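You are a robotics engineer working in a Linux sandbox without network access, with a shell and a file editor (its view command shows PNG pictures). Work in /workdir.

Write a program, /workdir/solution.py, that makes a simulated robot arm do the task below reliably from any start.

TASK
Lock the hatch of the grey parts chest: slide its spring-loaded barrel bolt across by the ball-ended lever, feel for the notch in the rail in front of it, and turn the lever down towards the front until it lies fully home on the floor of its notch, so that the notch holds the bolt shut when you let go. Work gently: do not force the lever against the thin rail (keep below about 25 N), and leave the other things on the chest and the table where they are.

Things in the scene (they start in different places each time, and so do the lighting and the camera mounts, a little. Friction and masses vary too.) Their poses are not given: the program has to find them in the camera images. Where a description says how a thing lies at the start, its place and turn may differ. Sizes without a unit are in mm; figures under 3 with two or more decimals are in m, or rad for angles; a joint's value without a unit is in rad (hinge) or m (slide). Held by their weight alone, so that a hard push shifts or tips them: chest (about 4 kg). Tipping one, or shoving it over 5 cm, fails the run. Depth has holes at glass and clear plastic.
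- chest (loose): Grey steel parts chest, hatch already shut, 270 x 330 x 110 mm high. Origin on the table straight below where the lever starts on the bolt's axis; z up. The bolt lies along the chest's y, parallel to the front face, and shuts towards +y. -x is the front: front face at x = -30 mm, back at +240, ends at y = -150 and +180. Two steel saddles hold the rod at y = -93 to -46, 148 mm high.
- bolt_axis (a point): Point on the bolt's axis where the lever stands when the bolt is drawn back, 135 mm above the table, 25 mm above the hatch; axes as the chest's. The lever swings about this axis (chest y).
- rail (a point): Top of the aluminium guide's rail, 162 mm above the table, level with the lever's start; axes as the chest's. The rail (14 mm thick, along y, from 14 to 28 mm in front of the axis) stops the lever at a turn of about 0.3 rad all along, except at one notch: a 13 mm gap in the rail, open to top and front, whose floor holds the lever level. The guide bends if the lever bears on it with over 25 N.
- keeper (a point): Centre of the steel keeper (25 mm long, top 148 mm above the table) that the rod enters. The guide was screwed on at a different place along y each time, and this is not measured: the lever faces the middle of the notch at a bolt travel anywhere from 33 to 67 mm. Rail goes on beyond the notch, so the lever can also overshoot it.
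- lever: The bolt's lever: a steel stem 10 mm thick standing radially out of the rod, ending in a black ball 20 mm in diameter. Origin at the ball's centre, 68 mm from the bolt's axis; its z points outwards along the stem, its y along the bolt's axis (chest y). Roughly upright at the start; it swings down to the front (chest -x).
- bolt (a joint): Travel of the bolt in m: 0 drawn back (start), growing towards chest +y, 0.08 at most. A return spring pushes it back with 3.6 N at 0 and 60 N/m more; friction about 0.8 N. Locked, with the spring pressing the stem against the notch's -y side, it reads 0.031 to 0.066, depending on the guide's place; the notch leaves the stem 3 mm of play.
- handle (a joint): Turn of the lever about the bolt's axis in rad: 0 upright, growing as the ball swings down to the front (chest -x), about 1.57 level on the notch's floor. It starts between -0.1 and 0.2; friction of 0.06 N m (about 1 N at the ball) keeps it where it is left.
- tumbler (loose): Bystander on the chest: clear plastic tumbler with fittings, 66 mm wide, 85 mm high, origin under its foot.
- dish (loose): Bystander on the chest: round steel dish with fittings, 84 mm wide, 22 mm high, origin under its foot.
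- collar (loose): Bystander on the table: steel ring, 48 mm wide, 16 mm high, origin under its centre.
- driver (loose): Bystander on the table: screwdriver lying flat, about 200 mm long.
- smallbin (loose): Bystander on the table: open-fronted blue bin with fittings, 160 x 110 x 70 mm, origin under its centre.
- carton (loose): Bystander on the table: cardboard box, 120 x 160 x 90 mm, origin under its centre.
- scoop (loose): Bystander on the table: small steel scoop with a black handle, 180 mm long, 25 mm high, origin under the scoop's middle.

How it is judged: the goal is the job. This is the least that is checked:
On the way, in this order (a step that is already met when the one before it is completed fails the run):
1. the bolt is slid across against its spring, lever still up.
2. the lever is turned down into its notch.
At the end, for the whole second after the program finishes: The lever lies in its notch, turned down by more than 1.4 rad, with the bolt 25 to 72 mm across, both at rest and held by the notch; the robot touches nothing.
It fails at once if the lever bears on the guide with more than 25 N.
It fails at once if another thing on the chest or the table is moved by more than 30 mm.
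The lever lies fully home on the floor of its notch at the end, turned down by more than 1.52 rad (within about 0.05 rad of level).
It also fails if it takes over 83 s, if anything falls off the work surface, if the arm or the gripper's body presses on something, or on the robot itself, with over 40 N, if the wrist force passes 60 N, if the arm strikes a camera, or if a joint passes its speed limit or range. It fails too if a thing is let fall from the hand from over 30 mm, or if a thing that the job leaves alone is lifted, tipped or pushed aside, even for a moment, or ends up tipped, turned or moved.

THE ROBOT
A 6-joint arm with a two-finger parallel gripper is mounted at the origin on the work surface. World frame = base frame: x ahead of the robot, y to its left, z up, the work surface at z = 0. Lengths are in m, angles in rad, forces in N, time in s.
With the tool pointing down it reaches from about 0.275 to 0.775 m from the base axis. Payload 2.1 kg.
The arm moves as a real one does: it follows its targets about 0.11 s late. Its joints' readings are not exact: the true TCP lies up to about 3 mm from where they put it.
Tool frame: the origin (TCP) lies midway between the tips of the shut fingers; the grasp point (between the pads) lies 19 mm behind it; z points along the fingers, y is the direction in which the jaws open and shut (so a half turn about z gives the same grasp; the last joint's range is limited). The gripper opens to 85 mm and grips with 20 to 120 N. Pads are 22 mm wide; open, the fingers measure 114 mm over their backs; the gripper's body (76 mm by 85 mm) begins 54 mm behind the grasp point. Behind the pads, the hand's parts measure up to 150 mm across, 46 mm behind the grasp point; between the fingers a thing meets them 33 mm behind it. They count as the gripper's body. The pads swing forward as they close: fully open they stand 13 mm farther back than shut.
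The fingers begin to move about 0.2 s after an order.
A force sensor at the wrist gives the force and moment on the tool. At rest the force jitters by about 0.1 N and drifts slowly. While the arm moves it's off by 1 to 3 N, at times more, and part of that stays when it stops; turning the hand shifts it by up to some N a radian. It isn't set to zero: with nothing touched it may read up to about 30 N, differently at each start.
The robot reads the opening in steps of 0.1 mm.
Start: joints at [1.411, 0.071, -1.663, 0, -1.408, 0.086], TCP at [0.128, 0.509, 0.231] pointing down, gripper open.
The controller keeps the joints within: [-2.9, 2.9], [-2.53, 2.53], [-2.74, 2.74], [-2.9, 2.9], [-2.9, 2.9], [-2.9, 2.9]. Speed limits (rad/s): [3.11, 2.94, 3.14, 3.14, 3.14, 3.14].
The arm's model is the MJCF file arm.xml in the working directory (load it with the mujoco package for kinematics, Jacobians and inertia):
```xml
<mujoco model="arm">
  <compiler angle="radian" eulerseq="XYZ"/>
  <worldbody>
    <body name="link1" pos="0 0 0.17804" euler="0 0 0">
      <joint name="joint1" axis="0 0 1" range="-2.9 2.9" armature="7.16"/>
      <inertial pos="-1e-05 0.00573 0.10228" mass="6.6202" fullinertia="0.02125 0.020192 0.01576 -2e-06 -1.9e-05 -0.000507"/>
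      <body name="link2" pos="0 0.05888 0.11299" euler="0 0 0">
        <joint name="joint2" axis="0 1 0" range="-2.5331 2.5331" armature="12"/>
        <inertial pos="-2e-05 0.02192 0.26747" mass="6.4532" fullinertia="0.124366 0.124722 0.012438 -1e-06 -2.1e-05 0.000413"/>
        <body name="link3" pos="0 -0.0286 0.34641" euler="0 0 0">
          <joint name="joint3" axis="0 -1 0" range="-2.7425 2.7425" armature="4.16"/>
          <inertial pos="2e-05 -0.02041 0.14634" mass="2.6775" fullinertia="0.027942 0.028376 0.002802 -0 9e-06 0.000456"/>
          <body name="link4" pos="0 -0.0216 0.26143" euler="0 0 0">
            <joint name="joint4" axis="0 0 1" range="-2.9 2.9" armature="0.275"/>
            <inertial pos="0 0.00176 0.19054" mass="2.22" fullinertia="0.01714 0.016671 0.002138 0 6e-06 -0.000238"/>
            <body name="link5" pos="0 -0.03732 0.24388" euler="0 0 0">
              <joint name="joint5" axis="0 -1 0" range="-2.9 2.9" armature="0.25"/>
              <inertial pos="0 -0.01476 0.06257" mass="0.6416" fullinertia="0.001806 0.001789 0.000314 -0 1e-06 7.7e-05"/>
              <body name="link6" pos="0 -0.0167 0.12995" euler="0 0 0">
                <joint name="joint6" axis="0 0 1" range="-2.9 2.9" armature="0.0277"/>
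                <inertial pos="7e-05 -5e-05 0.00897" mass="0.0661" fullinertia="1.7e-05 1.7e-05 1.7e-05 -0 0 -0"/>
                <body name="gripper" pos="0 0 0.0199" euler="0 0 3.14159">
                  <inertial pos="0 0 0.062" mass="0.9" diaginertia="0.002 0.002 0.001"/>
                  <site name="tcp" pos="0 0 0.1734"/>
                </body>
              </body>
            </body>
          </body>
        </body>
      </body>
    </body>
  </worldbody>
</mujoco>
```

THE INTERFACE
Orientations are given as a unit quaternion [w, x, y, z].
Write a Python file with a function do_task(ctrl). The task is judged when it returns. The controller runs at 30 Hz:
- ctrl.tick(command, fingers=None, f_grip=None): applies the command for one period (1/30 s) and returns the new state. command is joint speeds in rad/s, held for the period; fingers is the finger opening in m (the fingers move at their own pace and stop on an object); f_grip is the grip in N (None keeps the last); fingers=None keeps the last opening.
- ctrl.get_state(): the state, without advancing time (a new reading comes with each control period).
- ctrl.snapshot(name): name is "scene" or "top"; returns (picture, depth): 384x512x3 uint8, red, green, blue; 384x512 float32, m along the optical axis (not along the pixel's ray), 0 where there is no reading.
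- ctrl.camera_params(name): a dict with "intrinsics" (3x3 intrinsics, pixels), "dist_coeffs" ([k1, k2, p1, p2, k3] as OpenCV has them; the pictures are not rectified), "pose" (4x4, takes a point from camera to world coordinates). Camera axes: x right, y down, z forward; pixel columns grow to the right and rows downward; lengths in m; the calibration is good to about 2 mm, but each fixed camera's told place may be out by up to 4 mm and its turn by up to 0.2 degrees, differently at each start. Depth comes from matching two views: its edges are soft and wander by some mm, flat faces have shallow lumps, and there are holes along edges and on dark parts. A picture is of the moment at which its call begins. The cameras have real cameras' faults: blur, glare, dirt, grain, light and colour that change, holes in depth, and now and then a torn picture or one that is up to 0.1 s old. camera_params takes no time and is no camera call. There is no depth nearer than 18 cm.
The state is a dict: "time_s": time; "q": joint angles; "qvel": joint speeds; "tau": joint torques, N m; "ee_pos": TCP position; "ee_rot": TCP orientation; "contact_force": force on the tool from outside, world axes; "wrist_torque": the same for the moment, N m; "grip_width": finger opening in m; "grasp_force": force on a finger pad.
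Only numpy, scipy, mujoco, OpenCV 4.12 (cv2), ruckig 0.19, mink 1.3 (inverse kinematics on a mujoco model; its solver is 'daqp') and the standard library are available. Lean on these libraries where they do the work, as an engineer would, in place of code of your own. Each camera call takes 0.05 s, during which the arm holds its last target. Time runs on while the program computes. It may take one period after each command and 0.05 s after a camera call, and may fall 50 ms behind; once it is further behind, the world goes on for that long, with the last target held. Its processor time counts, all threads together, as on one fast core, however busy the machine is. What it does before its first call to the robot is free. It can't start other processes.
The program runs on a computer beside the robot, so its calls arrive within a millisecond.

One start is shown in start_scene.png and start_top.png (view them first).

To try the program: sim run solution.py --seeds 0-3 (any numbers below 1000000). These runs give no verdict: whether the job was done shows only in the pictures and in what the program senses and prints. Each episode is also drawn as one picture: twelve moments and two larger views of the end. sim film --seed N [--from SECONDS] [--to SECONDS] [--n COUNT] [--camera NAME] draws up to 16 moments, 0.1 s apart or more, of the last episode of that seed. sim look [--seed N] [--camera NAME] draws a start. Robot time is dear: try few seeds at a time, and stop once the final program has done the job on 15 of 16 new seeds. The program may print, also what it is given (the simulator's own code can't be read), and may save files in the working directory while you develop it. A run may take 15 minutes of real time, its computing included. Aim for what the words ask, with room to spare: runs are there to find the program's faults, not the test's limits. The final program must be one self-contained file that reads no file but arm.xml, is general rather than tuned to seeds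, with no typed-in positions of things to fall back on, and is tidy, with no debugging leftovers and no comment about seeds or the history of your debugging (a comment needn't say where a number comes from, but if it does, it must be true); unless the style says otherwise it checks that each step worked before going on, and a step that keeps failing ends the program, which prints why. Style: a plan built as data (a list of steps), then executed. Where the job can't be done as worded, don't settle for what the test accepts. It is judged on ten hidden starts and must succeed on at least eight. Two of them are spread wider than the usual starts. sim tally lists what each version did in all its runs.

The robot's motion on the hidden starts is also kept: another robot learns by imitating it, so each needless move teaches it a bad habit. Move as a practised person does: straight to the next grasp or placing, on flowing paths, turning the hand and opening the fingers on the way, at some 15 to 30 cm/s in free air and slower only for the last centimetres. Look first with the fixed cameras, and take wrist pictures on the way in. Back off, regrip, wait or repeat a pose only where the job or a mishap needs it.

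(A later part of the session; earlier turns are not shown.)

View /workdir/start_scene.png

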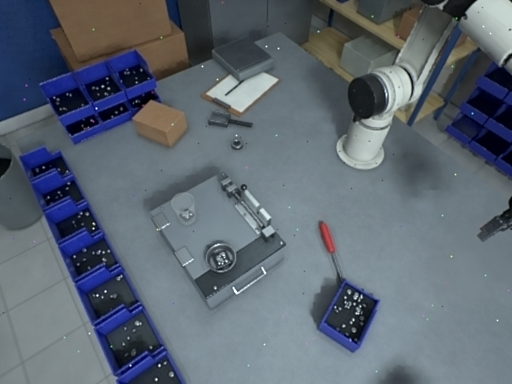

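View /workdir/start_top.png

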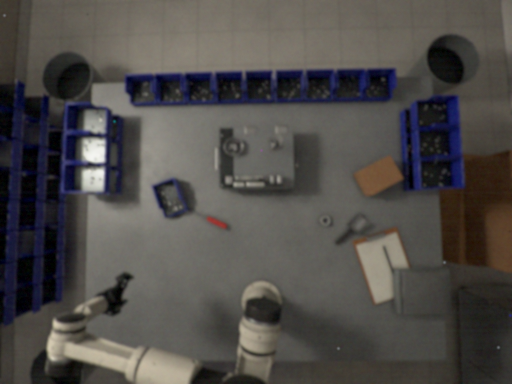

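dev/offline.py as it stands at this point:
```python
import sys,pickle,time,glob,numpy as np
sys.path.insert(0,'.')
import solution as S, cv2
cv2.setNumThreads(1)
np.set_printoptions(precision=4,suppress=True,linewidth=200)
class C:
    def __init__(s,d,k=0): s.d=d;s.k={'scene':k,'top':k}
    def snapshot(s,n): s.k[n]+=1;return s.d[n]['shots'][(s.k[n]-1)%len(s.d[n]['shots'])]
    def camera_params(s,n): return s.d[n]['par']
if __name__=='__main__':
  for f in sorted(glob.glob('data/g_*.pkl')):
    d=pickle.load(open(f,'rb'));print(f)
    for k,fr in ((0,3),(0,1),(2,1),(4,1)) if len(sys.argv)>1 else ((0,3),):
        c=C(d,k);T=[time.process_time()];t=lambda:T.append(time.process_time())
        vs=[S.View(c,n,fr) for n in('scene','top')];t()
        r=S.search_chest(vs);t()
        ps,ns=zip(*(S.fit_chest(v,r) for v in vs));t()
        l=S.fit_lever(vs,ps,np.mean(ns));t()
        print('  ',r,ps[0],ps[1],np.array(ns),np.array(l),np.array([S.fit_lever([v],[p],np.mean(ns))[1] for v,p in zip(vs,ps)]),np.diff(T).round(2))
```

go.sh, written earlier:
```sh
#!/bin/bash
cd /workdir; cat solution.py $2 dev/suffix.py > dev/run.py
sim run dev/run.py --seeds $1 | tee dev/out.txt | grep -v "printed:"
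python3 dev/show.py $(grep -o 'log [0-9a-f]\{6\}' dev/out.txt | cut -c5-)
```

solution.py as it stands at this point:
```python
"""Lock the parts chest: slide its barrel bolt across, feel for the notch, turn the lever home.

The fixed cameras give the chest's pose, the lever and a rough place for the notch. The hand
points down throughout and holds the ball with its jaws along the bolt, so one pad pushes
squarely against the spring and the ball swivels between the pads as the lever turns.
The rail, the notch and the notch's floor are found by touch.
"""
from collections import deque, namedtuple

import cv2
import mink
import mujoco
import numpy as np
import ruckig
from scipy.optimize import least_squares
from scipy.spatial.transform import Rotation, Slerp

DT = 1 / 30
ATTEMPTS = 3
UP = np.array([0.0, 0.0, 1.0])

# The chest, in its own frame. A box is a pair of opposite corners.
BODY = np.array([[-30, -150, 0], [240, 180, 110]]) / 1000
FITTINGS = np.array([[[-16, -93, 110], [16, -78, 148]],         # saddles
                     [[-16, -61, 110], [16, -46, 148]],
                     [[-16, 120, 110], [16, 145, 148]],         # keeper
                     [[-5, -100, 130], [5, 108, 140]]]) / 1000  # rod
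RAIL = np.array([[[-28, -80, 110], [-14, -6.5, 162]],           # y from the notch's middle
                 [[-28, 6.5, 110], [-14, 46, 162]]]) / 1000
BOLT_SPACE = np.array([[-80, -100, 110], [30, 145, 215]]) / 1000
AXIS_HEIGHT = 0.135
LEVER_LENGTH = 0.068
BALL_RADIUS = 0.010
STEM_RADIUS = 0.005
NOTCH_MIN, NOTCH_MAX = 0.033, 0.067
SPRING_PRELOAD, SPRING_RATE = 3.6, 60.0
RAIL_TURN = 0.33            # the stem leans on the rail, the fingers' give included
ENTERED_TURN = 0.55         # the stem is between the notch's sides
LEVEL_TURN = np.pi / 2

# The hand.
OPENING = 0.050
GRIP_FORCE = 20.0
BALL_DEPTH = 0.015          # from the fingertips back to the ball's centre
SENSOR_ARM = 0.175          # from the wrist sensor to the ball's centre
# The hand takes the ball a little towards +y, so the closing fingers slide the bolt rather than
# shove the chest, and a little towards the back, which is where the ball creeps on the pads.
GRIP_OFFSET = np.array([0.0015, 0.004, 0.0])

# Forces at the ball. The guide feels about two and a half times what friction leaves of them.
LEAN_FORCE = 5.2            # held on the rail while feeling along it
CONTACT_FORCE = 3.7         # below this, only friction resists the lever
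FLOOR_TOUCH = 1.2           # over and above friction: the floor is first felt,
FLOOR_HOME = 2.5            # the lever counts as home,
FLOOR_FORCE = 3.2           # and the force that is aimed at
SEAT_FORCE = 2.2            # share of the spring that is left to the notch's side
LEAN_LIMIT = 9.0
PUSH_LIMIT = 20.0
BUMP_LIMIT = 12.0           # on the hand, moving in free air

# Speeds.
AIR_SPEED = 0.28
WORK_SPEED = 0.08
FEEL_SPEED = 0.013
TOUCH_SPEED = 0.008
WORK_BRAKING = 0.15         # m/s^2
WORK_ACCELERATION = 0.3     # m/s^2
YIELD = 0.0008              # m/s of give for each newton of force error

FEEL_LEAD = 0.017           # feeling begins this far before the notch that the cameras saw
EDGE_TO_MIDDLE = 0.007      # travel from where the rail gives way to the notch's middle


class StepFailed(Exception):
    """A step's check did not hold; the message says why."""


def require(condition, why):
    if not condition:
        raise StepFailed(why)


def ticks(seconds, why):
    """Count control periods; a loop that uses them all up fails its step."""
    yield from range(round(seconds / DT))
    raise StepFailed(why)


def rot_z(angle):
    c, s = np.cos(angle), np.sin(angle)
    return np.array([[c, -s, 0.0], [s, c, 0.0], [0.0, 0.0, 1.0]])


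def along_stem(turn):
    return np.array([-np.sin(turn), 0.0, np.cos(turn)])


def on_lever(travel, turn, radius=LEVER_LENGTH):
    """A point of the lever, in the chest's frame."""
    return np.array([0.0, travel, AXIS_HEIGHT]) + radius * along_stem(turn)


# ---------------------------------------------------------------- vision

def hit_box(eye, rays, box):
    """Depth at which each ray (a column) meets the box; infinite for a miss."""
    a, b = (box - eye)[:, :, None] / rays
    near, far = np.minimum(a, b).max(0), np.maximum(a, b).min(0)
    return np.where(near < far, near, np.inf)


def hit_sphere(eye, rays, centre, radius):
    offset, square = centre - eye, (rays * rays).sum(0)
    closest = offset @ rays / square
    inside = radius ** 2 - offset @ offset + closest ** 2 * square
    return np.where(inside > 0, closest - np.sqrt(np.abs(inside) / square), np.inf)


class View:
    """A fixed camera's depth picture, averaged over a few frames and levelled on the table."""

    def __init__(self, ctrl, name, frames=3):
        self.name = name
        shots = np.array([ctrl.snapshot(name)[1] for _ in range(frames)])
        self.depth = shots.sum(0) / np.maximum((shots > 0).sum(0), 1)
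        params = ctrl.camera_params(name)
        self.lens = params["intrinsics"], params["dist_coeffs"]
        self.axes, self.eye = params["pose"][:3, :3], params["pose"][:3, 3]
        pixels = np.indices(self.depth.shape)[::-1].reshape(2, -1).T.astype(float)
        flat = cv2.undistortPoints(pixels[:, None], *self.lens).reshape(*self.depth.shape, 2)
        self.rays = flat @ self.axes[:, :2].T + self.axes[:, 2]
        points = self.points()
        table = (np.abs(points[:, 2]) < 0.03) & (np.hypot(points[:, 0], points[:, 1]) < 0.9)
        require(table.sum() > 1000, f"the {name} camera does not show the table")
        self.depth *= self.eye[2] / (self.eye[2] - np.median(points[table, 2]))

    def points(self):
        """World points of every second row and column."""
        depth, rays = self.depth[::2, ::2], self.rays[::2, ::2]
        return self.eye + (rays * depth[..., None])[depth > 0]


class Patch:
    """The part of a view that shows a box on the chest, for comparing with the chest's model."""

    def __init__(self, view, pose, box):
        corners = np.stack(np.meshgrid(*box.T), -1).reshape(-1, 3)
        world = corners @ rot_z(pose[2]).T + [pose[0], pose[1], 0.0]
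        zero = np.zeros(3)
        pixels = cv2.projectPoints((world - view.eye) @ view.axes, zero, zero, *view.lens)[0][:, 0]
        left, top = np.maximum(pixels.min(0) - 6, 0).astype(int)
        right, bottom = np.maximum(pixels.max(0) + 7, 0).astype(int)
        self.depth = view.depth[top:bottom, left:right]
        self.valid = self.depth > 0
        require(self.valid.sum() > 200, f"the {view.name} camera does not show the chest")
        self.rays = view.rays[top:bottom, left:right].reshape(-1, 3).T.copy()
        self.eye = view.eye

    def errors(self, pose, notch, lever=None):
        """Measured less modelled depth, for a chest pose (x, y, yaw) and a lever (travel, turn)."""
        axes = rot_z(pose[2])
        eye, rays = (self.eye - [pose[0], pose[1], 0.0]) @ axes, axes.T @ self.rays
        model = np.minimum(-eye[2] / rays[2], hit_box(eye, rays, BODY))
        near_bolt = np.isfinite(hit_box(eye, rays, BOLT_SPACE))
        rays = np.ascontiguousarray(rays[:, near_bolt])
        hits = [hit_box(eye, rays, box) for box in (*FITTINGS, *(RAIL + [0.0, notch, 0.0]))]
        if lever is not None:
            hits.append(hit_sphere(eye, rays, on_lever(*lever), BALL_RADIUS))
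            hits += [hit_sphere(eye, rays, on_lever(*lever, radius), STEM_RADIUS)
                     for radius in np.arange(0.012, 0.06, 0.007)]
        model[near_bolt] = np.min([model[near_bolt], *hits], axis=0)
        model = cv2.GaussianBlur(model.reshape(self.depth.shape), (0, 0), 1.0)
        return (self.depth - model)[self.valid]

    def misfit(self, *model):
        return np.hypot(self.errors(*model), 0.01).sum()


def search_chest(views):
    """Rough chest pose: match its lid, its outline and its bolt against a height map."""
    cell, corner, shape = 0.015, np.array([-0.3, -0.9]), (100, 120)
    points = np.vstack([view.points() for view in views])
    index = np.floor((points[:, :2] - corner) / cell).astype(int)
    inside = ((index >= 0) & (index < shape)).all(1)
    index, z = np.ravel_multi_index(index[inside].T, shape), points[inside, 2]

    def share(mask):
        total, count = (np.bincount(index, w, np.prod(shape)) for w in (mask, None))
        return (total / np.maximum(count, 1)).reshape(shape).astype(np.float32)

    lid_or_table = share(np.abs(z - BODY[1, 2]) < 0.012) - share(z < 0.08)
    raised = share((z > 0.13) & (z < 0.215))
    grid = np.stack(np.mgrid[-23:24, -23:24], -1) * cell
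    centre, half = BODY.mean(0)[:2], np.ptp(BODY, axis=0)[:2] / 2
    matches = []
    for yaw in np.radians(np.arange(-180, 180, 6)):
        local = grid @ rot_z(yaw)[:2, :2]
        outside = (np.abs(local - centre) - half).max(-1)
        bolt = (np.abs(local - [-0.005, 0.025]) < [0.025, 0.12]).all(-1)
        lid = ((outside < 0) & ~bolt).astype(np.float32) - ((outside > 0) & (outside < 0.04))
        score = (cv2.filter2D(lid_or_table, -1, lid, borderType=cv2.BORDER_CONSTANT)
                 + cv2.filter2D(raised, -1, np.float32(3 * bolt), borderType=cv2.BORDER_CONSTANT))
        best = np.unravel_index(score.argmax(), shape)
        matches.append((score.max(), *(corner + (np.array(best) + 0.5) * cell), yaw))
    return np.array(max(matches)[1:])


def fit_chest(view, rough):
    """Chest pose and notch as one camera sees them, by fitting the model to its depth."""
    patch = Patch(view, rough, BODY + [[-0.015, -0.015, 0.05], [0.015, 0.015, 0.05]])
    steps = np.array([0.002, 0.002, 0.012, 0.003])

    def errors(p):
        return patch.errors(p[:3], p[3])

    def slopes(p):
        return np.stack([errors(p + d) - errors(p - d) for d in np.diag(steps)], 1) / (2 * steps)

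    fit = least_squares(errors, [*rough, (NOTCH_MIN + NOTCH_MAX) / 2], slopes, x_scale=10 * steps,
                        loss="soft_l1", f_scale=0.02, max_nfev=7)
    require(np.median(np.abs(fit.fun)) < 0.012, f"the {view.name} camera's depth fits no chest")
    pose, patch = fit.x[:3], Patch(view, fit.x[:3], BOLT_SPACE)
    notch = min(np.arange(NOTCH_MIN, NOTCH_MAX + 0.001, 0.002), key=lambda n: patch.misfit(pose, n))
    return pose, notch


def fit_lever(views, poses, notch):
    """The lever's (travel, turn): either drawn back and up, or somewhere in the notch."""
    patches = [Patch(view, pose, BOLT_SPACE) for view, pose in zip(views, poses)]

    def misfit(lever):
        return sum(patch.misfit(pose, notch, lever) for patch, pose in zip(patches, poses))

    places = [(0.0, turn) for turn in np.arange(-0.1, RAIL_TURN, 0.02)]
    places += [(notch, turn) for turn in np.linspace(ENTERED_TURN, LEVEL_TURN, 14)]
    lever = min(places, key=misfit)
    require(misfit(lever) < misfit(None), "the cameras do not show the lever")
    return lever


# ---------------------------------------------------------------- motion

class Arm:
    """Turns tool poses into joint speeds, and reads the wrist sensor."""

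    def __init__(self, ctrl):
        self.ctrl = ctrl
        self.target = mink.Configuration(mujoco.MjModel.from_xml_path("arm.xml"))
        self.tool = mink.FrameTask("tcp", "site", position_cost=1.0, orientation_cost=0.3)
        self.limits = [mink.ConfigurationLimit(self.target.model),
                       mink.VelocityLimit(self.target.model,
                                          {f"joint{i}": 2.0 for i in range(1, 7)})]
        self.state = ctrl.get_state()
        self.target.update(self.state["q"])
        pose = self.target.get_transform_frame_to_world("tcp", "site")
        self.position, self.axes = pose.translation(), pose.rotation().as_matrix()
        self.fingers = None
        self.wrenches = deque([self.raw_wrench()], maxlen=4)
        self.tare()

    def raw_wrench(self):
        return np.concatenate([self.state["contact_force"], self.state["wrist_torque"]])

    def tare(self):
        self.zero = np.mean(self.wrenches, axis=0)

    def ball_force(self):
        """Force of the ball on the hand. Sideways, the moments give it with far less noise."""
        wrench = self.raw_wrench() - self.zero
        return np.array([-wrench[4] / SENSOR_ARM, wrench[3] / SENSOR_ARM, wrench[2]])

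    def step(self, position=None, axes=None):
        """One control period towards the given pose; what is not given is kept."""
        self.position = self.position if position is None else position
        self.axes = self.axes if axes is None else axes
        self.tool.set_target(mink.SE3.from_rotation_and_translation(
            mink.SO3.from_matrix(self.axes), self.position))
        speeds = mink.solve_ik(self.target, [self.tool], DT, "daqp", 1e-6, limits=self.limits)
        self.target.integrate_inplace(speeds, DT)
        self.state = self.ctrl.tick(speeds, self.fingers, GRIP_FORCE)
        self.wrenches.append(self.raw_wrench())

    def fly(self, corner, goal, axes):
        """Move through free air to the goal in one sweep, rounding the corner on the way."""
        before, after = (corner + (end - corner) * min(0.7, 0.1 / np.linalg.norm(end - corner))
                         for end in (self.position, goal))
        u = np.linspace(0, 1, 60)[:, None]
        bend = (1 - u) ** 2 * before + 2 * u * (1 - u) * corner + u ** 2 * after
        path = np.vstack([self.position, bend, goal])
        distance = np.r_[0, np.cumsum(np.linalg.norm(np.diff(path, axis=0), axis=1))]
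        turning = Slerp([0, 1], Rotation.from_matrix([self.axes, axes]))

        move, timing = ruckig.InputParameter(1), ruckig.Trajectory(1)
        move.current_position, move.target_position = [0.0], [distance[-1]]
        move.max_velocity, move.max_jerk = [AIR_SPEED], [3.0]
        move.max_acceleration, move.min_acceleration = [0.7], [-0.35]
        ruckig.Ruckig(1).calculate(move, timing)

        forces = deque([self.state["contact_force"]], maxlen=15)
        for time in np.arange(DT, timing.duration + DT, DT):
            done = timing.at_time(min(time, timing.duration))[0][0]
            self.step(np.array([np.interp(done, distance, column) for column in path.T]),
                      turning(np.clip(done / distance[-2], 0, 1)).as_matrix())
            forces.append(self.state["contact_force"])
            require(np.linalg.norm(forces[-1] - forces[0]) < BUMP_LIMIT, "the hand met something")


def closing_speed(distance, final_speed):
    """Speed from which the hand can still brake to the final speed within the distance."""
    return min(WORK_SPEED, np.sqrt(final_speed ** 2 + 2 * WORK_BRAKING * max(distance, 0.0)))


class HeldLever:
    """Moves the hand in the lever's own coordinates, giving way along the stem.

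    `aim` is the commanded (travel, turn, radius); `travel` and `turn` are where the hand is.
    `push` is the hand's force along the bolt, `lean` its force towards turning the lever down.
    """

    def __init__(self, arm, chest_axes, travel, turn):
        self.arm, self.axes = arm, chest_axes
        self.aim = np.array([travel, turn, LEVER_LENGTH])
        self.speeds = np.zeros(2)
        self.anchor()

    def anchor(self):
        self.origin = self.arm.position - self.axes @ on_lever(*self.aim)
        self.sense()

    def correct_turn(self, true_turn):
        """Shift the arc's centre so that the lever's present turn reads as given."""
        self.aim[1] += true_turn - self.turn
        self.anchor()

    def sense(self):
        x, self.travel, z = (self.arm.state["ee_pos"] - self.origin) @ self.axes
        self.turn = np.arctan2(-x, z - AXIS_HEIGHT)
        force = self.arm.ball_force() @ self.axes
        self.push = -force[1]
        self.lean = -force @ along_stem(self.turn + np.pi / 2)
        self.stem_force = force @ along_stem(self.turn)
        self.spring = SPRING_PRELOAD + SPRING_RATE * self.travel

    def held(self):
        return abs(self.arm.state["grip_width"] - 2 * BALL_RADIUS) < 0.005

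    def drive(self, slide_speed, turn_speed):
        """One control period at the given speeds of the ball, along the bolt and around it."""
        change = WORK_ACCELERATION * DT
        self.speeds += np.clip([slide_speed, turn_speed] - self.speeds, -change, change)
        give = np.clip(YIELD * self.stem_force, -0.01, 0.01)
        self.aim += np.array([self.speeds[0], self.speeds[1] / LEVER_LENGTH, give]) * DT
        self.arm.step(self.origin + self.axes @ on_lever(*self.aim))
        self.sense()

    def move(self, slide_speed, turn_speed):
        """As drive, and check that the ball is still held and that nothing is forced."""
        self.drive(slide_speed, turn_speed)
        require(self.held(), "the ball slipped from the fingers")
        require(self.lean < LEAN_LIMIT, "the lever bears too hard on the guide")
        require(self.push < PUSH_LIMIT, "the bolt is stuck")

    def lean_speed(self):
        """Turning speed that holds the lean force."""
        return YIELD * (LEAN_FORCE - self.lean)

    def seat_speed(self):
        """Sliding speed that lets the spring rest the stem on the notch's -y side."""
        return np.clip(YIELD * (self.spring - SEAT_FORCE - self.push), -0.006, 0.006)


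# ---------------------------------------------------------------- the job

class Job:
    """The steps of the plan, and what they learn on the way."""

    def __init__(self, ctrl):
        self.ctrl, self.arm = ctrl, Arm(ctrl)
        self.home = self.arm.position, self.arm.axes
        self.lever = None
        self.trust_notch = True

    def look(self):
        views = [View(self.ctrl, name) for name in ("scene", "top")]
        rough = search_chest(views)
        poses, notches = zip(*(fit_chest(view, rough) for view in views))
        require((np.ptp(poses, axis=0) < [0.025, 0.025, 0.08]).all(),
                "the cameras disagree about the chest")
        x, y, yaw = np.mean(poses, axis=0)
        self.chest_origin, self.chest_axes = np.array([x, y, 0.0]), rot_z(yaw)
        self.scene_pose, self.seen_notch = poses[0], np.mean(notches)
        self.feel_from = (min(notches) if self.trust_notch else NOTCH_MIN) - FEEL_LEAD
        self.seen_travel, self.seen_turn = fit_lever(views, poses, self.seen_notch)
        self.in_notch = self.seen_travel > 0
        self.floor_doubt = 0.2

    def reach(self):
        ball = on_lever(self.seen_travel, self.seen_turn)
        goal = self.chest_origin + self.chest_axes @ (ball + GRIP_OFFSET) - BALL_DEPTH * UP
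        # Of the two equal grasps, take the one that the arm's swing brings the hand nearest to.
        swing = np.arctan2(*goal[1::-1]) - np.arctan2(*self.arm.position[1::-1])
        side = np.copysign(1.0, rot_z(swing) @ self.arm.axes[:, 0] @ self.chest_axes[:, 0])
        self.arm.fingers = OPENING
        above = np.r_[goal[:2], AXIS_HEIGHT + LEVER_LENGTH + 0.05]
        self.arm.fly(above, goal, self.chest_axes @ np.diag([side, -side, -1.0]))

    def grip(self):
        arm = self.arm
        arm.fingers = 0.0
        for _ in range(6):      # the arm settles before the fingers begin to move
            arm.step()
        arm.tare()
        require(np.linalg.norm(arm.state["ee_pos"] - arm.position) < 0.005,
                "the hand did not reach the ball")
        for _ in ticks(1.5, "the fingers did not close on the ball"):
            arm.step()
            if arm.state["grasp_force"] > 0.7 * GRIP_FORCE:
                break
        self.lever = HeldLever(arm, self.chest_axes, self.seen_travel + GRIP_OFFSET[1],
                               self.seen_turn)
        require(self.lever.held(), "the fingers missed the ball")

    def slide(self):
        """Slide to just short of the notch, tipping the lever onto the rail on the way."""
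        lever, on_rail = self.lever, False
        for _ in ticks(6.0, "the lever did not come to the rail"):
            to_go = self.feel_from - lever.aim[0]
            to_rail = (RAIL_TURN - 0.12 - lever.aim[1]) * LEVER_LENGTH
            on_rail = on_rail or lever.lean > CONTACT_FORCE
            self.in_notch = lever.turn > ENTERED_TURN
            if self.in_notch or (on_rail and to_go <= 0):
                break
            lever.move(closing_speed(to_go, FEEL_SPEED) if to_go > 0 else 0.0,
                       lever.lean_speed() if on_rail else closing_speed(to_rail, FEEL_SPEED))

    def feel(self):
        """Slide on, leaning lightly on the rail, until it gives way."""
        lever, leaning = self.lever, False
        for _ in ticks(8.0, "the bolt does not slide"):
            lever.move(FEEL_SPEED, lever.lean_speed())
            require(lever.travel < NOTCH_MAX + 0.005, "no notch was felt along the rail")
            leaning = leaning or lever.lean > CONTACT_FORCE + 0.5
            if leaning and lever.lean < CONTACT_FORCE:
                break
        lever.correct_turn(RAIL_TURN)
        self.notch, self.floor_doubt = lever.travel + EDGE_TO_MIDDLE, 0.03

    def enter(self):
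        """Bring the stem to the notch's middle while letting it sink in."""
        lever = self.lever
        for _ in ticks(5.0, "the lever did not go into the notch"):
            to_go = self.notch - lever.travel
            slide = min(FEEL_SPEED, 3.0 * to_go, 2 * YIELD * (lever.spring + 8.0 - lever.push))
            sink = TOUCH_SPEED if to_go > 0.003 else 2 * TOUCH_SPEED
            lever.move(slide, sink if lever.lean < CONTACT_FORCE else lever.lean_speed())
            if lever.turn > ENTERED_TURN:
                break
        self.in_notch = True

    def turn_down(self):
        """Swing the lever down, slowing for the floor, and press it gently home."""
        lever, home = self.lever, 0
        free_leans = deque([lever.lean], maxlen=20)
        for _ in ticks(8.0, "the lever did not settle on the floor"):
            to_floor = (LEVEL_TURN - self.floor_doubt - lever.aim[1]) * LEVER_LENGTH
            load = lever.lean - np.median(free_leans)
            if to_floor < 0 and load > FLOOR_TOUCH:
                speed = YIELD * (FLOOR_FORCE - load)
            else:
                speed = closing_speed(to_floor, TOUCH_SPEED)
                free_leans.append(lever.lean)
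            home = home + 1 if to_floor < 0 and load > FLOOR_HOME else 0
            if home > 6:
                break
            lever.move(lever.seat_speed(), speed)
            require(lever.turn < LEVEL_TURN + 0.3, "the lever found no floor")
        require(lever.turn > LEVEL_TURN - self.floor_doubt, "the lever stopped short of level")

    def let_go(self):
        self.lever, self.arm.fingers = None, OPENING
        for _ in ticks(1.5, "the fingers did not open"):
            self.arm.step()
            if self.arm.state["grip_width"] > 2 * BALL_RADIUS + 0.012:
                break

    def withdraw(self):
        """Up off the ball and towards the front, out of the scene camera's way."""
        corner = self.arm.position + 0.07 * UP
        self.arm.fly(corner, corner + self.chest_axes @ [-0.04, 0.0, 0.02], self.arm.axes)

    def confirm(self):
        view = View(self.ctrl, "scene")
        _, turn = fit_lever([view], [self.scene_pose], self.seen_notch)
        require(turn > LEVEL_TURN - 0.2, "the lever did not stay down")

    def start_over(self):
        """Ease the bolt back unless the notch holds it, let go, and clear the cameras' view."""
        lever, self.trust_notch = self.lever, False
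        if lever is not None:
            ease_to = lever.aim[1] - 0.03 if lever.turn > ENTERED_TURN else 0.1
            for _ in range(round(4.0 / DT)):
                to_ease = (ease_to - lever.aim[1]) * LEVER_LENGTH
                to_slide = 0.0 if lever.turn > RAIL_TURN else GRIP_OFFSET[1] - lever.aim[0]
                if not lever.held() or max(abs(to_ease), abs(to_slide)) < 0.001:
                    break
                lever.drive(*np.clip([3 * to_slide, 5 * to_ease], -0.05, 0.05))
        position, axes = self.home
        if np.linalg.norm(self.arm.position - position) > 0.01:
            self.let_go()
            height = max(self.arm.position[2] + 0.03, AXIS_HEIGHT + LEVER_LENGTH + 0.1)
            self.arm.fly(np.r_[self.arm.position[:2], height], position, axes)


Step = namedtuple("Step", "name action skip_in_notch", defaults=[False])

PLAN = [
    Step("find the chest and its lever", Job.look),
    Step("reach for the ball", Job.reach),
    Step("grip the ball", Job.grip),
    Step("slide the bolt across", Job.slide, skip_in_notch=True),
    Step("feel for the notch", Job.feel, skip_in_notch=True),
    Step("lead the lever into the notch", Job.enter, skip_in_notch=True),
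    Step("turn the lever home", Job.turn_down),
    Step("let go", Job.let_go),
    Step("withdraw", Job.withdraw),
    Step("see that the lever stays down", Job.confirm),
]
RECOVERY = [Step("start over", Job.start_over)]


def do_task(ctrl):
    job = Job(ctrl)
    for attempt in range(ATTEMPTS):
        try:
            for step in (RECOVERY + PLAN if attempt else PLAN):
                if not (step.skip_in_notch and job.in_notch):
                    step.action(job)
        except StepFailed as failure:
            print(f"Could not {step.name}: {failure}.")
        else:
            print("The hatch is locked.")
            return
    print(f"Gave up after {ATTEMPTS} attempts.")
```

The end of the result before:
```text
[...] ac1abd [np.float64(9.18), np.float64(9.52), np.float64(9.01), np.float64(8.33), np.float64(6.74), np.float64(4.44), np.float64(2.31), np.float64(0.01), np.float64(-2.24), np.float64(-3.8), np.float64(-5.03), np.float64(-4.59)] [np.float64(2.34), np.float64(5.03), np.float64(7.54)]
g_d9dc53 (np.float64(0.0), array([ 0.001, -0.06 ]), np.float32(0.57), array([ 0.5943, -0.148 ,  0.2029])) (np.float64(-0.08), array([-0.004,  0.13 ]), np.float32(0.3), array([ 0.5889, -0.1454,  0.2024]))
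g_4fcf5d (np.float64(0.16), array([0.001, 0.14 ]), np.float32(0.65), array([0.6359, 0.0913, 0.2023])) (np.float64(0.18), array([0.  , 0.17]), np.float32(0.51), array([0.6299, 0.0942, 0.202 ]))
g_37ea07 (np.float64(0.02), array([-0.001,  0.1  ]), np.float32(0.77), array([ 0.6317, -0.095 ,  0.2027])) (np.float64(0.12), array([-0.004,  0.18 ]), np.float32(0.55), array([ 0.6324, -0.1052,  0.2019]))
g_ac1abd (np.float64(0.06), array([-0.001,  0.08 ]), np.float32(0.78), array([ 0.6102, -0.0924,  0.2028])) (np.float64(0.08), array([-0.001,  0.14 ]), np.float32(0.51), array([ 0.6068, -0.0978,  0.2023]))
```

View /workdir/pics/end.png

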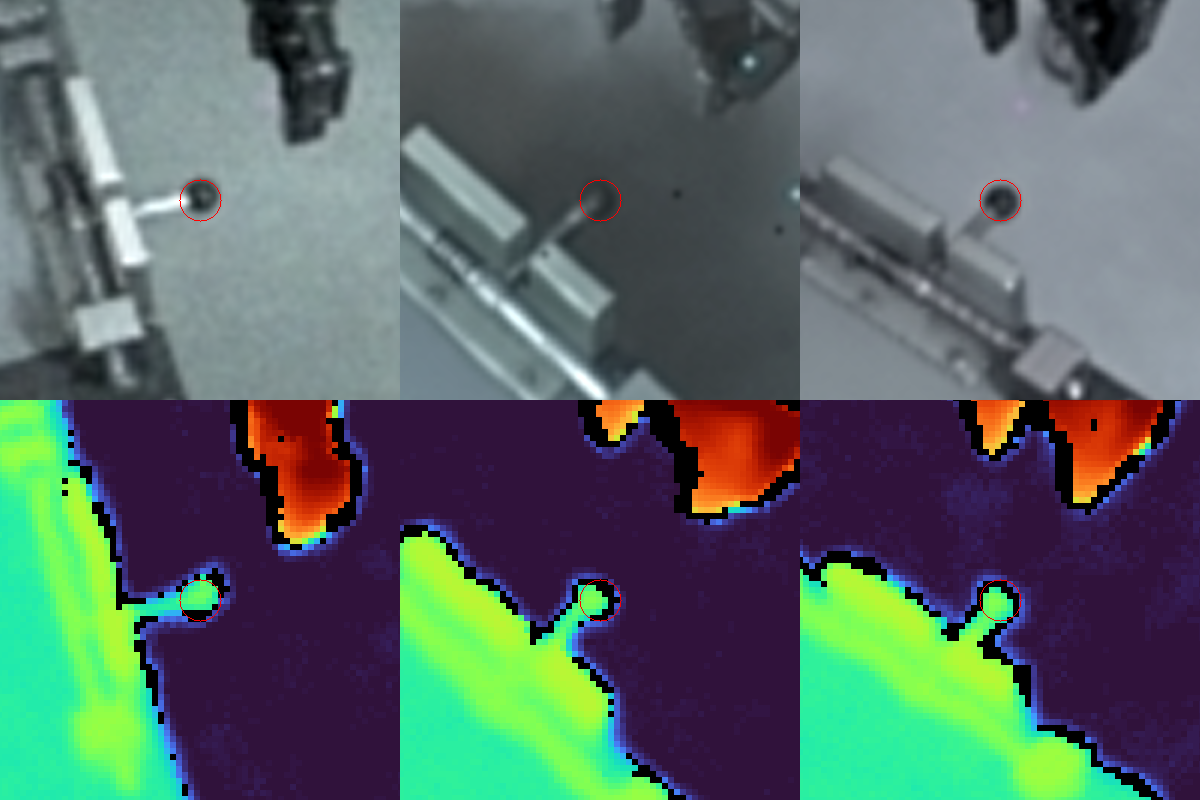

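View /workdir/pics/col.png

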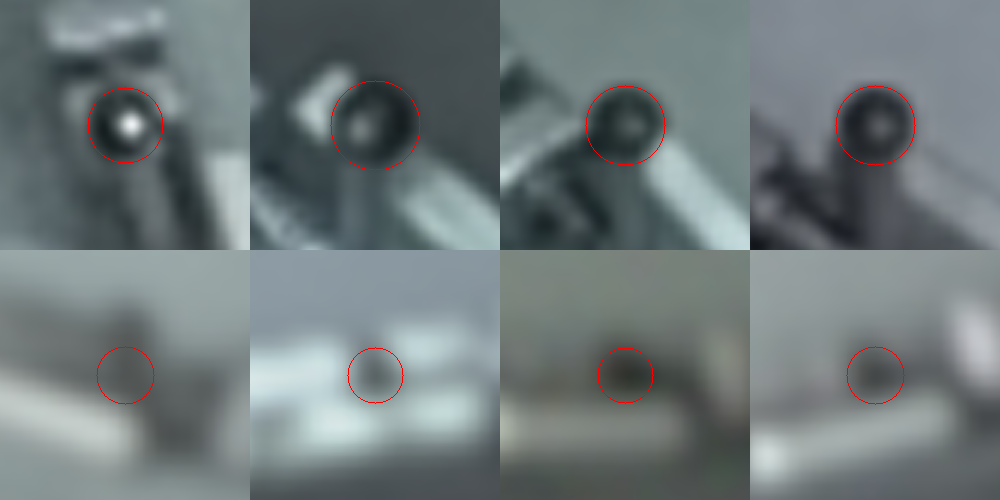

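```bash
cd /workdir; cat > dev/dbg.py <<'E'
import sys,pickle,numpy as np,cv2
sys.path.insert(0,'.');sys.path.insert(0,'dev')
import solution as S
from offline import C
d=pickle.load(open('data/s_d9dc53.pkl','rb'));print(len(d['scene']['shots']),len(d['top']['shots']))
c=C(d,3);vs=[S.View(c,n) for n in('scene','top')];r=S.search_chest(vs);ps,ns=zip(*(S.fit_chest(v,r) for v in vs));print(ps,ns)
v=S.View(C(d,6),'scene');p=ps[0];n=np.mean(ns)
pt=S.Patch(v,p,S.BOLT_SPACE);m0=pt.misfit(p,n,None)
print(np.array([pt.misfit(p,n,(n,t))-m0 for t in np.linspace(.55,1.571,14)]))
print(S.fit_lever([v],[p],n))
E
python3 dev/dbg.py; grep -n "def confirm" -A5 solution.py; grep -n "notch" dev/suffix.py
```

```text
12 9
(array([ 0.5893, -0.1473, -0.3159]), array([ 0.5982, -0.145 , -0.3165])) (np.float64(0.037000000000000005), np.float64(0.061000000000000026))
[ 7.1427  8.4956  9.0568  9.7928 10.2392  9.9868 10.1235  9.99    9.5188  8.9149  7.982   6.665   5.0446  2.555 ]
491:    def confirm(self):
492-        view = View(self.ctrl, "scene")
493-        _, turn = fit_lever([view], [self.scene_pose], self.seen_notch)
494-        require(turn > LEVEL_TURN - 0.2, "the lever did not stay down")
495-
496-    def start_over(self):
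20:            if cur['ph']=='look': cur['seen']=dict(o=job.chest_origin,C=job.chest_axes,notch=job.seen_notch,turn=job.seen_turn)
21:            if cur['ph']=='feel': cur['felt']=job.notch
Traceback (most recent call last):
  File "/workdir/dev/dbg.py", line 10, in <module>
    print(S.fit_lever([v],[p],n))
          ~~~~~~~~~~~^^^^^^^^^^^
  File "/workdir/solution.py", line 237, in fit_lever
    require(misfit(lever) < misfit(None), "the cameras do not show the lever")
    ~~~~~~~^^^^^^^^^^^^^^^^^^^^^^^^^^^^^^^^^^^^^^^^^^^^^^^^^^^^^^^^^^^^^^^^^^^
  File "/workdir/solution.py", line 80, in require
    raise StepFailed(why)
solution.StepFailed: the cameras do not show the lever
```

```bash
cd /workdir; python3 - <<'E'
s=open('solution.py').read()
def rep(a,b):
    global s
    assert s.count(a)==1,a
    s=s.replace(a,b)
def span(a,b,new):
    global s
    i=s.index(a);j=s.index(b,i);s=s[:i]+new+s[j:]

span("OPENING = 0.050","# Forces at the ball",'''OPENING = 0.060
GRIP_FORCE = 20.0
BALL_DEPTH = 0.015          # from the fingertips back to the ball's centre
SENSOR_ARM = 0.175          # from the wrist sensor to the ball's centre
GRIP_LEAD = 0.007           # along +y: the closing fingers slide the bolt, and don't shove the chest
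PAD_AIM = -0.001            # the ball's place across the pads, in chest x
PAD_TOLERANCE = 0.006

''')
rep("LEAN_LIMIT = 9.0\n","STEM_FORCE = 2.0            # along the level stem: keeps the swivelling ball from creeping off the pads\nLEAN_LIMIT = 9.0\n")
rep("LEAN_FORCE = 5.2 ","TURN_FRICTION = 2.0         # of the lever and of the ball between the pads, roughly\nLEAN_FORCE = 5.2 ")
rep('''"""A fixed camera's depth picture, averaged over a few frames and levelled on the table."""''',
    '''"""A fixed camera's brightness and depth over a few frames, levelled on the table."""''')
rep('''        shots = np.array([ctrl.snapshot(name)[1] for _ in range(frames)])
        self.depth = shots.sum(0) / np.maximum((shots > 0).sum(0), 1)
''','''        pictures, depths = map(np.array, zip(*(ctrl.snapshot(name) for _ in range(frames))))
        self.grey = np.float32([cv2.cvtColor(p, cv2.COLOR_RGB2GRAY) for p in pictures]).mean(0)
        self.depth = depths.sum(0) / np.maximum((depths > 0).sum(0), 1)
''')
rep('''        return self.eye + (rays * depth[..., None])[depth > 0]
''','''        return self.eye + (rays * depth[..., None])[depth > 0]

    def project(self, pose, points):
        """Pixels and depths of points on a chest that stands at pose (x, y, yaw)."""
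        seen = (points @ rot_z(pose[2]).T + [pose[0], pose[1], 0.0] - self.eye) @ self.axes
        return cv2.projectPoints(seen, np.zeros(3), np.zeros(3), *self.lens)[0][:, 0], seen[:, 2]
''')
span("        corners = np.stack(np.meshgrid","        left, top =",'''        pixels, _ = view.project(pose, np.stack(np.meshgrid(*box.T), -1).reshape(-1, 3))
''')
span("\n    def misfit(self, *model)","\n\ndef search_chest","")
rep('"""Chest pose and notch as one camera sees them, by fitting the model to its depth."""','"""Chest pose as one camera sees it, by fitting the model, notch included, to its depth."""')
span("    pose, patch = fit.x[:3]","\n\n# ---------------------------------------------------------------- motion",'''    return fit.x[:3]


def misfits(views, poses, models):
    """How badly each (notch, lever) explains the depth around the bolt; a row for each camera."""
    patches = [Patch(view, pose, BOLT_SPACE) for view, pose in zip(views, poses)]
    return np.array([[np.hypot(patch.errors(pose, *model), 0.01).sum() for model in models]
                     for patch, pose in zip(patches, poses)])


def find_notch(views, poses):
    """The likeliest travel of the notch, and the least that any one camera suggests."""
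    notches = np.arange(NOTCH_MIN, NOTCH_MAX + 0.001, 0.002)
    table = misfits(views, poses, [(notch, (0.0, 0.0)) for notch in notches])
    return notches[table.sum(0).argmin()], notches[table.argmin(1)].min()


def turn_by_outline(view, pose):
    """Turn of the drawn-back lever, from the ball's dark round outline in the picture."""
    places = [(travel, turn) for travel in np.arange(-0.004, 0.0041, 0.001)
              for turn in np.arange(-0.16, RAIL_TURN + 0.03, 0.01)]
    centres, depths = view.project(pose, np.array([on_lever(*place) for place in places]))
    radius = view.lens[0][0, 0] * BALL_RADIUS / depths.mean()
    angles = np.linspace(0, 2 * np.pi, 24, endpoint=False)
    ring = np.c_[np.cos(angles), np.sin(angles)]
    inner, outer = (cv2.remap(np.log(view.grey + 20), np.float32(centres[:, None] + r * ring),
                              None, cv2.INTER_LINEAR) for r in (radius - 1, radius + 1))
    return places[np.tanh(2 * (outer - inner)).mean(1).argmax()][1]


def find_lever(views, poses, notch):
    """The lever's (travel, turn), drawn back or in the notch; None if it can't be seen.

    The first view should be the sharpest: its picture refines the turn.
    """
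    drawn_back = [(0.0, turn) for turn in np.arange(-0.14, RAIL_TURN, 0.02)]
    in_notch = [(notch, turn) for turn in np.linspace(ENTERED_TURN, LEVEL_TURN, 14)]
    places = [*drawn_back, *in_notch, None]
    table = misfits(views, poses, [(notch, place) for place in places])
    best = table.sum(0).argmin()
    if best >= len(drawn_back):
        return places[best]
    turns = [places[i][1] for i in table[:, :len(drawn_back)].argmin(1)]
    return 0.0, np.median([*turns, turn_by_outline(views[0], poses[0])])
''')
rep('''    def step(self, position=None''','''    def ball_twist(self):
        """Moment of the ball on the hand about the vertical."""
        return self.raw_wrench()[5] - self.zero[5]

    def step(self, position=None''')
rep("give = np.clip(YIELD * self.stem_force, -0.01, 0.01)","give = np.clip(YIELD * (self.stem_force - STEM_FORCE * np.sin(self.turn)), -0.01, 0.01)")
rep("poses, notches = zip(*(fit_chest(view, rough) for view in views))","poses = [fit_chest(view, rough) for view in views]")
span("        self.scene_pose, self.seen_notch =","        # Of the two equal grasps",'''        self.scene_pose = poses[0]
        self.seen_notch, earliest = find_notch(views, poses)
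        self.feel_from = (earliest if self.trust_notch else NOTCH_MIN) - FEEL_LEAD
        lever = find_lever(views, poses, self.seen_notch)
        require(lever is not None, "the cameras do not show the lever")
        self.in_notch = lever[0] > 0
        self.grip_at = lever if self.in_notch else (GRIP_LEAD, lever[1])
        self.floor_doubt = 0.2

    def reach(self):
        grasp = on_lever(*self.grip_at) - [PAD_AIM, 0.0, BALL_DEPTH]
        goal = self.chest_origin + self.chest_axes @ grasp
''')
span("    def grip(self):","    def slide(self):",'''    def close_fingers(self):
        """Close on the ball. Returns its error across the pads, told by the first pad's touch."""
        arm, touches = self.arm, []
        arm.fingers = 0.0
        for _ in range(6):      # the arm settles before the fingers begin to move
            arm.step()
        arm.tare()
        require(np.linalg.norm(arm.state["ee_pos"] - arm.position) < 0.005,
                "the hand did not reach the ball")
        for _ in ticks(1.5, "the fingers did not close on the ball"):
            touches.append((arm.ball_force() @ self.chest_axes[:, 1], arm.ball_twist()))
            arm.step()
            if arm.state["grasp_force"] > 0.7 * GRIP_FORCE:
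                break
        force, twist = np.transpose(touches)
        # Least squares, damped so that a faint touch counts for little.
        return force @ (twist - PAD_AIM * force) / (force @ force + 3.0 ** 2)

    def grip(self):
        """Take the ball; if it sits near a pad's edge, shift the hand and take it again."""
        arm = self.arm
        for _ in range(ATTEMPTS):
            error = self.close_fingers()
            if abs(error) < PAD_TOLERANCE:
                self.lever = HeldLever(arm, self.chest_axes, *self.grip_at)
                require(self.lever.held(), "the fingers missed the ball")
                return
            self.let_go()
            shift = error * self.chest_axes[:, 0]
            arm.fly(arm.position + shift / 2, arm.position + shift, arm.axes)
        raise StepFailed("the ball keeps sitting at the edge of the pads")

''')
rep("deque([lever.lean], maxlen=20)","deque([TURN_FRICTION] * 10, maxlen=20)")
span("        view = View(self.ctrl, \"scene\")","    def start_over",'''        lever = find_lever([View(self.ctrl, "scene")], [self.scene_pose], self.seen_notch)
        if lever is None:
            print("The camera does not show the lever; it was felt to be home.")
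        else:
            require(lever[1] > LEVEL_TURN - 0.25, "the lever did not stay down")

''')
rep("GRIP_OFFSET[1] - lever.aim[0]","GRIP_LEAD - lever.aim[0]")
open('solution.py','w').write(s)
E
sed -i 's/turn=job.seen_turn/turn=job.grip_at[1]/' dev/suffix.py
cat >> dev/suffix.py <<'E'
_cf=Job.close_fingers
def _cf2(self):
    e=_cf(self);print('pad error %.1f'%(e*1e3));return e
Job.close_fingers=_cf2
E
dev/go.sh 0 dev/h_xp.py; dev/go.sh 2 dev/h_xm.py; python3 dev/show.py d9dc53 37ea07 >/dev/null
```

View /workdir/pics/plot.png

```text
seed 0: ran (15.63 s, 0.35 s of it while the program computed)
  peaks (forces smoothed over 0.04 s; joint_speed as a share of its limit): {'wrist_N': 14.94, 'joint_speed': 0.23}
    pad error 8.1
    pad error 2.3
    The hatch is locked.
    log d9dc53
seed 0 drawn, picture: /workdir/pics/film_12_0.png
1 run
d9dc53 o[ 0.594 -0.146] yaw-0.32 th0 -0.06 notch seen 63 felt 62.9 end 61.8 | railturn 0.42 feel 1.0s lean max sl 3.6 fe 6.6 en 2.4 td 5.9 fric 2.0 | side en 1.0 push 14.3 | stem 3.7 floor 1.661 r 69.4 T 14.1 xoff -0>6
seed 2: ran (14.83 s, 0.42 s of it while the program computed)
  peaks (forces smoothed over 0.04 s; joint_speed as a share of its limit): {'wrist_N': 12.98, 'joint_speed': 0.21}
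    pad error -10.7
    pad error 0.2
    The hatch is locked.
    log 37ea07
seed 2 drawn, picture: /workdir/pics/film_13_2.png
1 run
37ea07 o[ 0.641 -0.097] yaw 0.04 th0 0.10 notch seen 47 felt 43.9 end 42.7 | railturn 0.36 feel 0.8s lean max sl 3.3 fe 5.3 en 3.2 td 5.8 fric 2.0 | side en 2.6 push 12.2 | stem 8.9 floor 1.661 r 69.0 T 13.3 xoff -5>1
```

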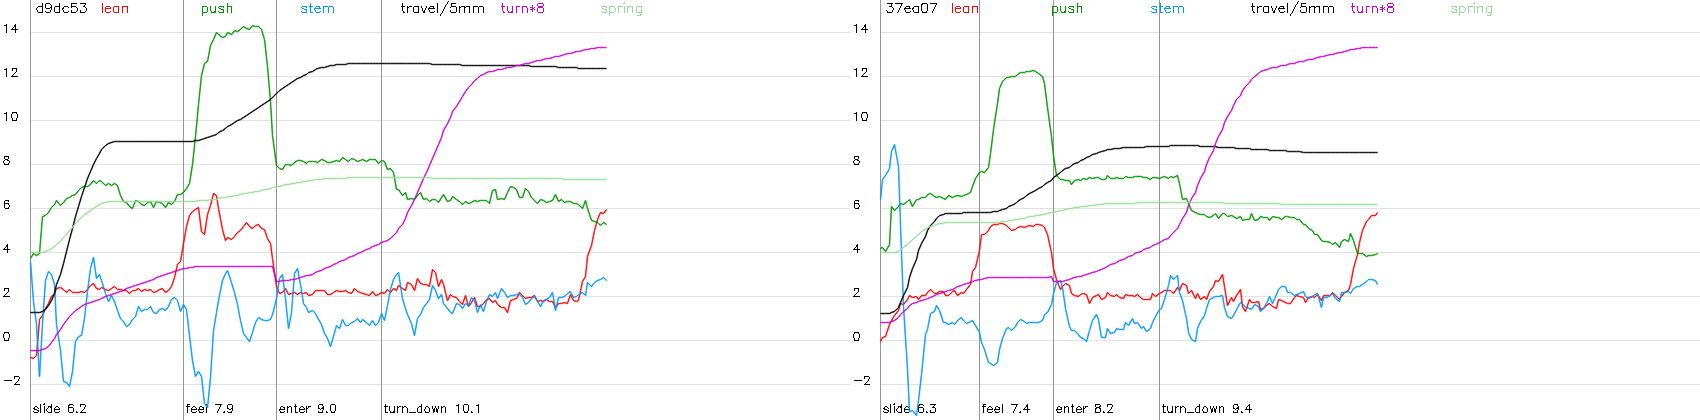

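```bash
cd /workdir; python3 - <<'E'
s=open('solution.py').read()
def rep(a,b):
    global s
    assert s.count(a)==1,a
    s=s.replace(a,b)
def span(a,b,new):
    global s
    i=s.index(a);j=s.index(b,i);s=s[:i]+new+s[j:]
span("    def feel(self):","    def enter(self):",'''    def feel(self):
        """Slide on, leaning lightly on the rail, until it gives way and stays away."""
        lever = self.lever
        edge, rail_turn = lever.travel, lever.turn
        for _ in ticks(8.0, "the bolt does not slide"):
            on_rail = lever.lean > CONTACT_FORCE
            if on_rail:
                edge, rail_turn = lever.travel, lever.turn
            if lever.travel > edge + EDGE_TO_MIDDLE / 2:
                break
            require(edge < NOTCH_MAX + 0.005, "no notch was felt along the rail")
            lever.move(FEEL_SPEED, lever.lean_speed() if on_rail else TOUCH_SPEED)
        lever.correct_turn(RAIL_TURN - rail_turn)
        self.notch, self.floor_doubt = edge + EDGE_TO_MIDDLE, 0.02

''')
span("    def correct_turn(","    def sense(",'''    def correct_turn(self, correction):
        """Shift the arc's centre so that the turn reads that much more."""
        self.aim[1] += correction
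        self.anchor()

''')
rep('''            sink = TOUCH_SPEED if to_go > 0.003 else 2 * TOUCH_SPEED
            lever.move(slide, sink if lever.lean < CONTACT_FORCE else lever.lean_speed())
''','''            lever.move(slide, SINK_SPEED if lever.lean < CONTACT_FORCE else lever.lean_speed())
''')
rep("FEEL_SPEED = 0.013\n","SINK_SPEED = 0.016\nFEEL_SPEED = 0.013\n")
open('solution.py','w').write(s)
E
cat > dev/h_probe.py <<'E'
def probe(job):
    arm=job.arm;p=job.end_pos
    arm.fingers=0.
    arm.fly(p+[0,0,.07],p+[0,0,.036],arm.axes)
    for _ in range(15): arm.step()
    arm.tare();rec=[]
    for k in range(200):
        arm.step(arm.position-UP*.004*DT);f=arm.ball_force()[2];rec.append((arm.state['ee_pos'][2]-p[2],f))
        if f>3.: break
    print(' '.join('%.2f:%.1f'%(z*1e3,f) for z,f in rec[-28:]))
    arm.fly(arm.position+UP*.02,arm.position+UP*.04,arm.axes)
def HOOK(ph,job):
    if ph=='let_go': job.end_pos=job.arm.position.copy()
PLAN.append(Step('probe',probe))
E
dev/go.sh 4-5 dev/h_probe.py
```

View /workdir/pics/plot.png

```text
seed 4: ran (16.94 s, 0.12 s of it while the program computed)
  peaks (forces smoothed over 0.04 s; joint_speed as a share of its limit): {'wrist_N': 13.44, 'joint_speed': 0.21}
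    pad error 3.3
    34.21:-0.1 34.08:0.1 33.96:0.1 33.81:0.0 33.68:-0.1 33.55:-0.1 33.42:-0.0 33.27:-0.0 33.15:0.1 33.02:-0.1 32.88:-0.1 32.75:-0.2 32.62:-0.2 32.48:-0.0 32.35:-0.0 32.21:0.0 32.08:0.2 31.95:0.1 31.81:0.0 31.67:0.0 31.55:0.0 31.42:-0.1 31.28:0.0 31.17:0.9 31.10:2.0 31.05:2.5 30.97:2.9 30.90:3.4
    The hatch is locked.
    log d497a4
seed 5: ran (16.25 s, 0.27 s of it while the program computed)
  peaks (forces smoothed over 0.04 s; joint_speed as a share of its limit): {'wrist_N': 14.33, 'joint_speed': 0.19}
    pad error 2.5
    35.00:-0.1 34.86:-0.2 34.73:-0.2 34.59:-0.1 34.47:-0.1 34.33:-0.1 34.20:-0.1 34.07:-0.1 33.93:-0.1 33.80:-0.0 33.67:-0.2 33.53:-0.2 33.40:-0.1 33.27:-0.2 33.13:-0.2 33.00:-0.1 32.88:-0.0 32.73:-0.2 32.60:-0.1 32.47:-0.0 32.34:-0.1 32.20:-0.1 32.07:-0.1 31.95:0.9 31.87:1.8 31.82:2.3 31.75:2.9 31.66:3.3
    The hatch is locked.
    log ab6936
seed 4 drawn, picture: /workdir/pics/film_15_4.png
seed 5 drawn, picture: /workdir/pics/film_15_5.png
2 run
d497a4 o[ 0.603 -0.049] yaw-0.61 th0 0.14 notch seen 45 felt 47.6 end 46.9 | railturn 0.37 feel 1.5s lean max sl 3.6 fe 6.3 en 2.4 td 6.0 fric 2.0 | side en 0.9 push 12.7 | stem 8.2 floor 1.657 r 68.9 T 15.6 xoff -3>8
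ab6936 o[0.581 0.1  ] yaw-0.25 th0 0.22 notch seen 51 felt 48.0 end 47.2 | railturn 0.39 feel 1.4s lean max sl 3.4 fe 6.5 en 2.4 td 5.6 fric 2.1 | side en 1.1 push 13.9 | stem 6.9 floor 1.663 r 69.1 T 14.9 xoff -3>5
```

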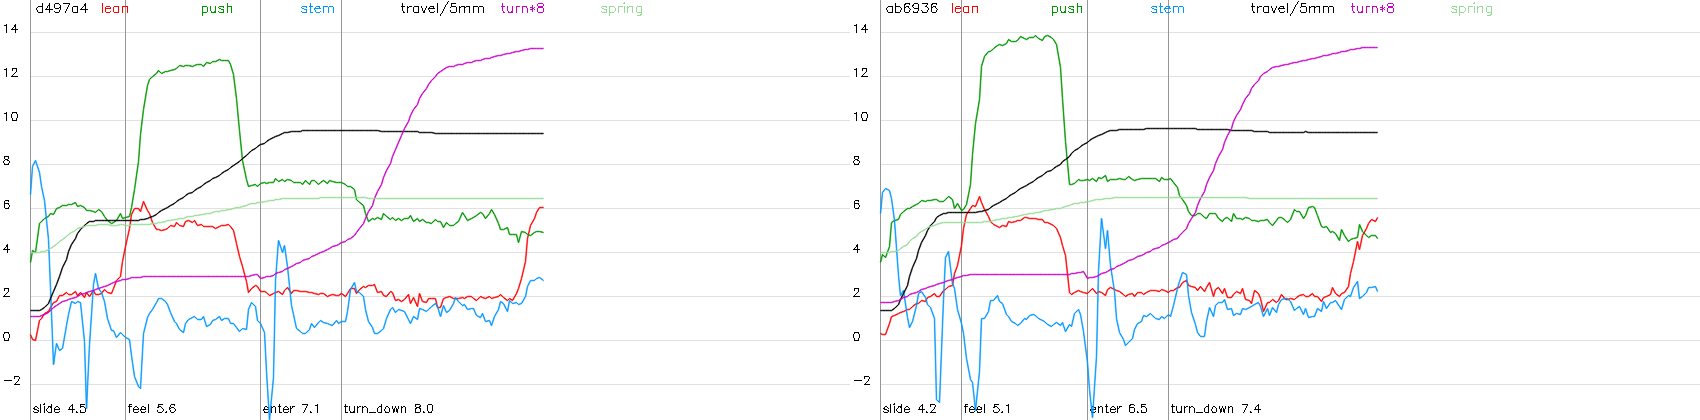

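```bash
cd /workdir; cat > dev/h_rec.py <<'E'
_n={'slide':0,'td':0}
def HOOK(ph,job):
    if ph=='slide':
        _n['slide']+=1
        if _n['slide']==1: job.feel_from=job.seen_notch+.013
    if ph=='turn_down':
        _n['td']+=1
        if _n['td']==1:
            lv=job.lever;mv=lv.move
            def bad(a,b):
                mv(a,b);require(lv.turn<1.0,'injected fault')
            lv.move=bad
E
dev/go.sh 3 dev/h_rec.py
```

View /workdir/pics/plot.png

```text
seed 3: ran (38.1 s, 0.85 s of it while the program computed)
  peaks (forces smoothed over 0.04 s; joint_speed as a share of its limit): {'wrist_N': 15.36, 'joint_speed': 0.44}
    pad error -2.5
    Could not feel for the notch: no notch was felt along the rail.
    pad error -2.0
    Could not turn the lever home: injected fault.
    pad error 0.1
    The hatch is locked.
    log ac1abd
seed 3 drawn, picture: /workdir/pics/film_16_3.png
1 run
ac1abd o[ 0.616 -0.092] yaw 0.28 th0 1.02 notch seen 47 felt 47.8 end 47.3 | railturn 0.38 feel 3.7s lean max sl 3.3 fe 6.1 en 2.2 td 5.6 fric 1.7 | side en 1.1 push 14.7 | stem 8.4 floor 1.523 r 66.3 T 36.6 xoff -6>-4
```

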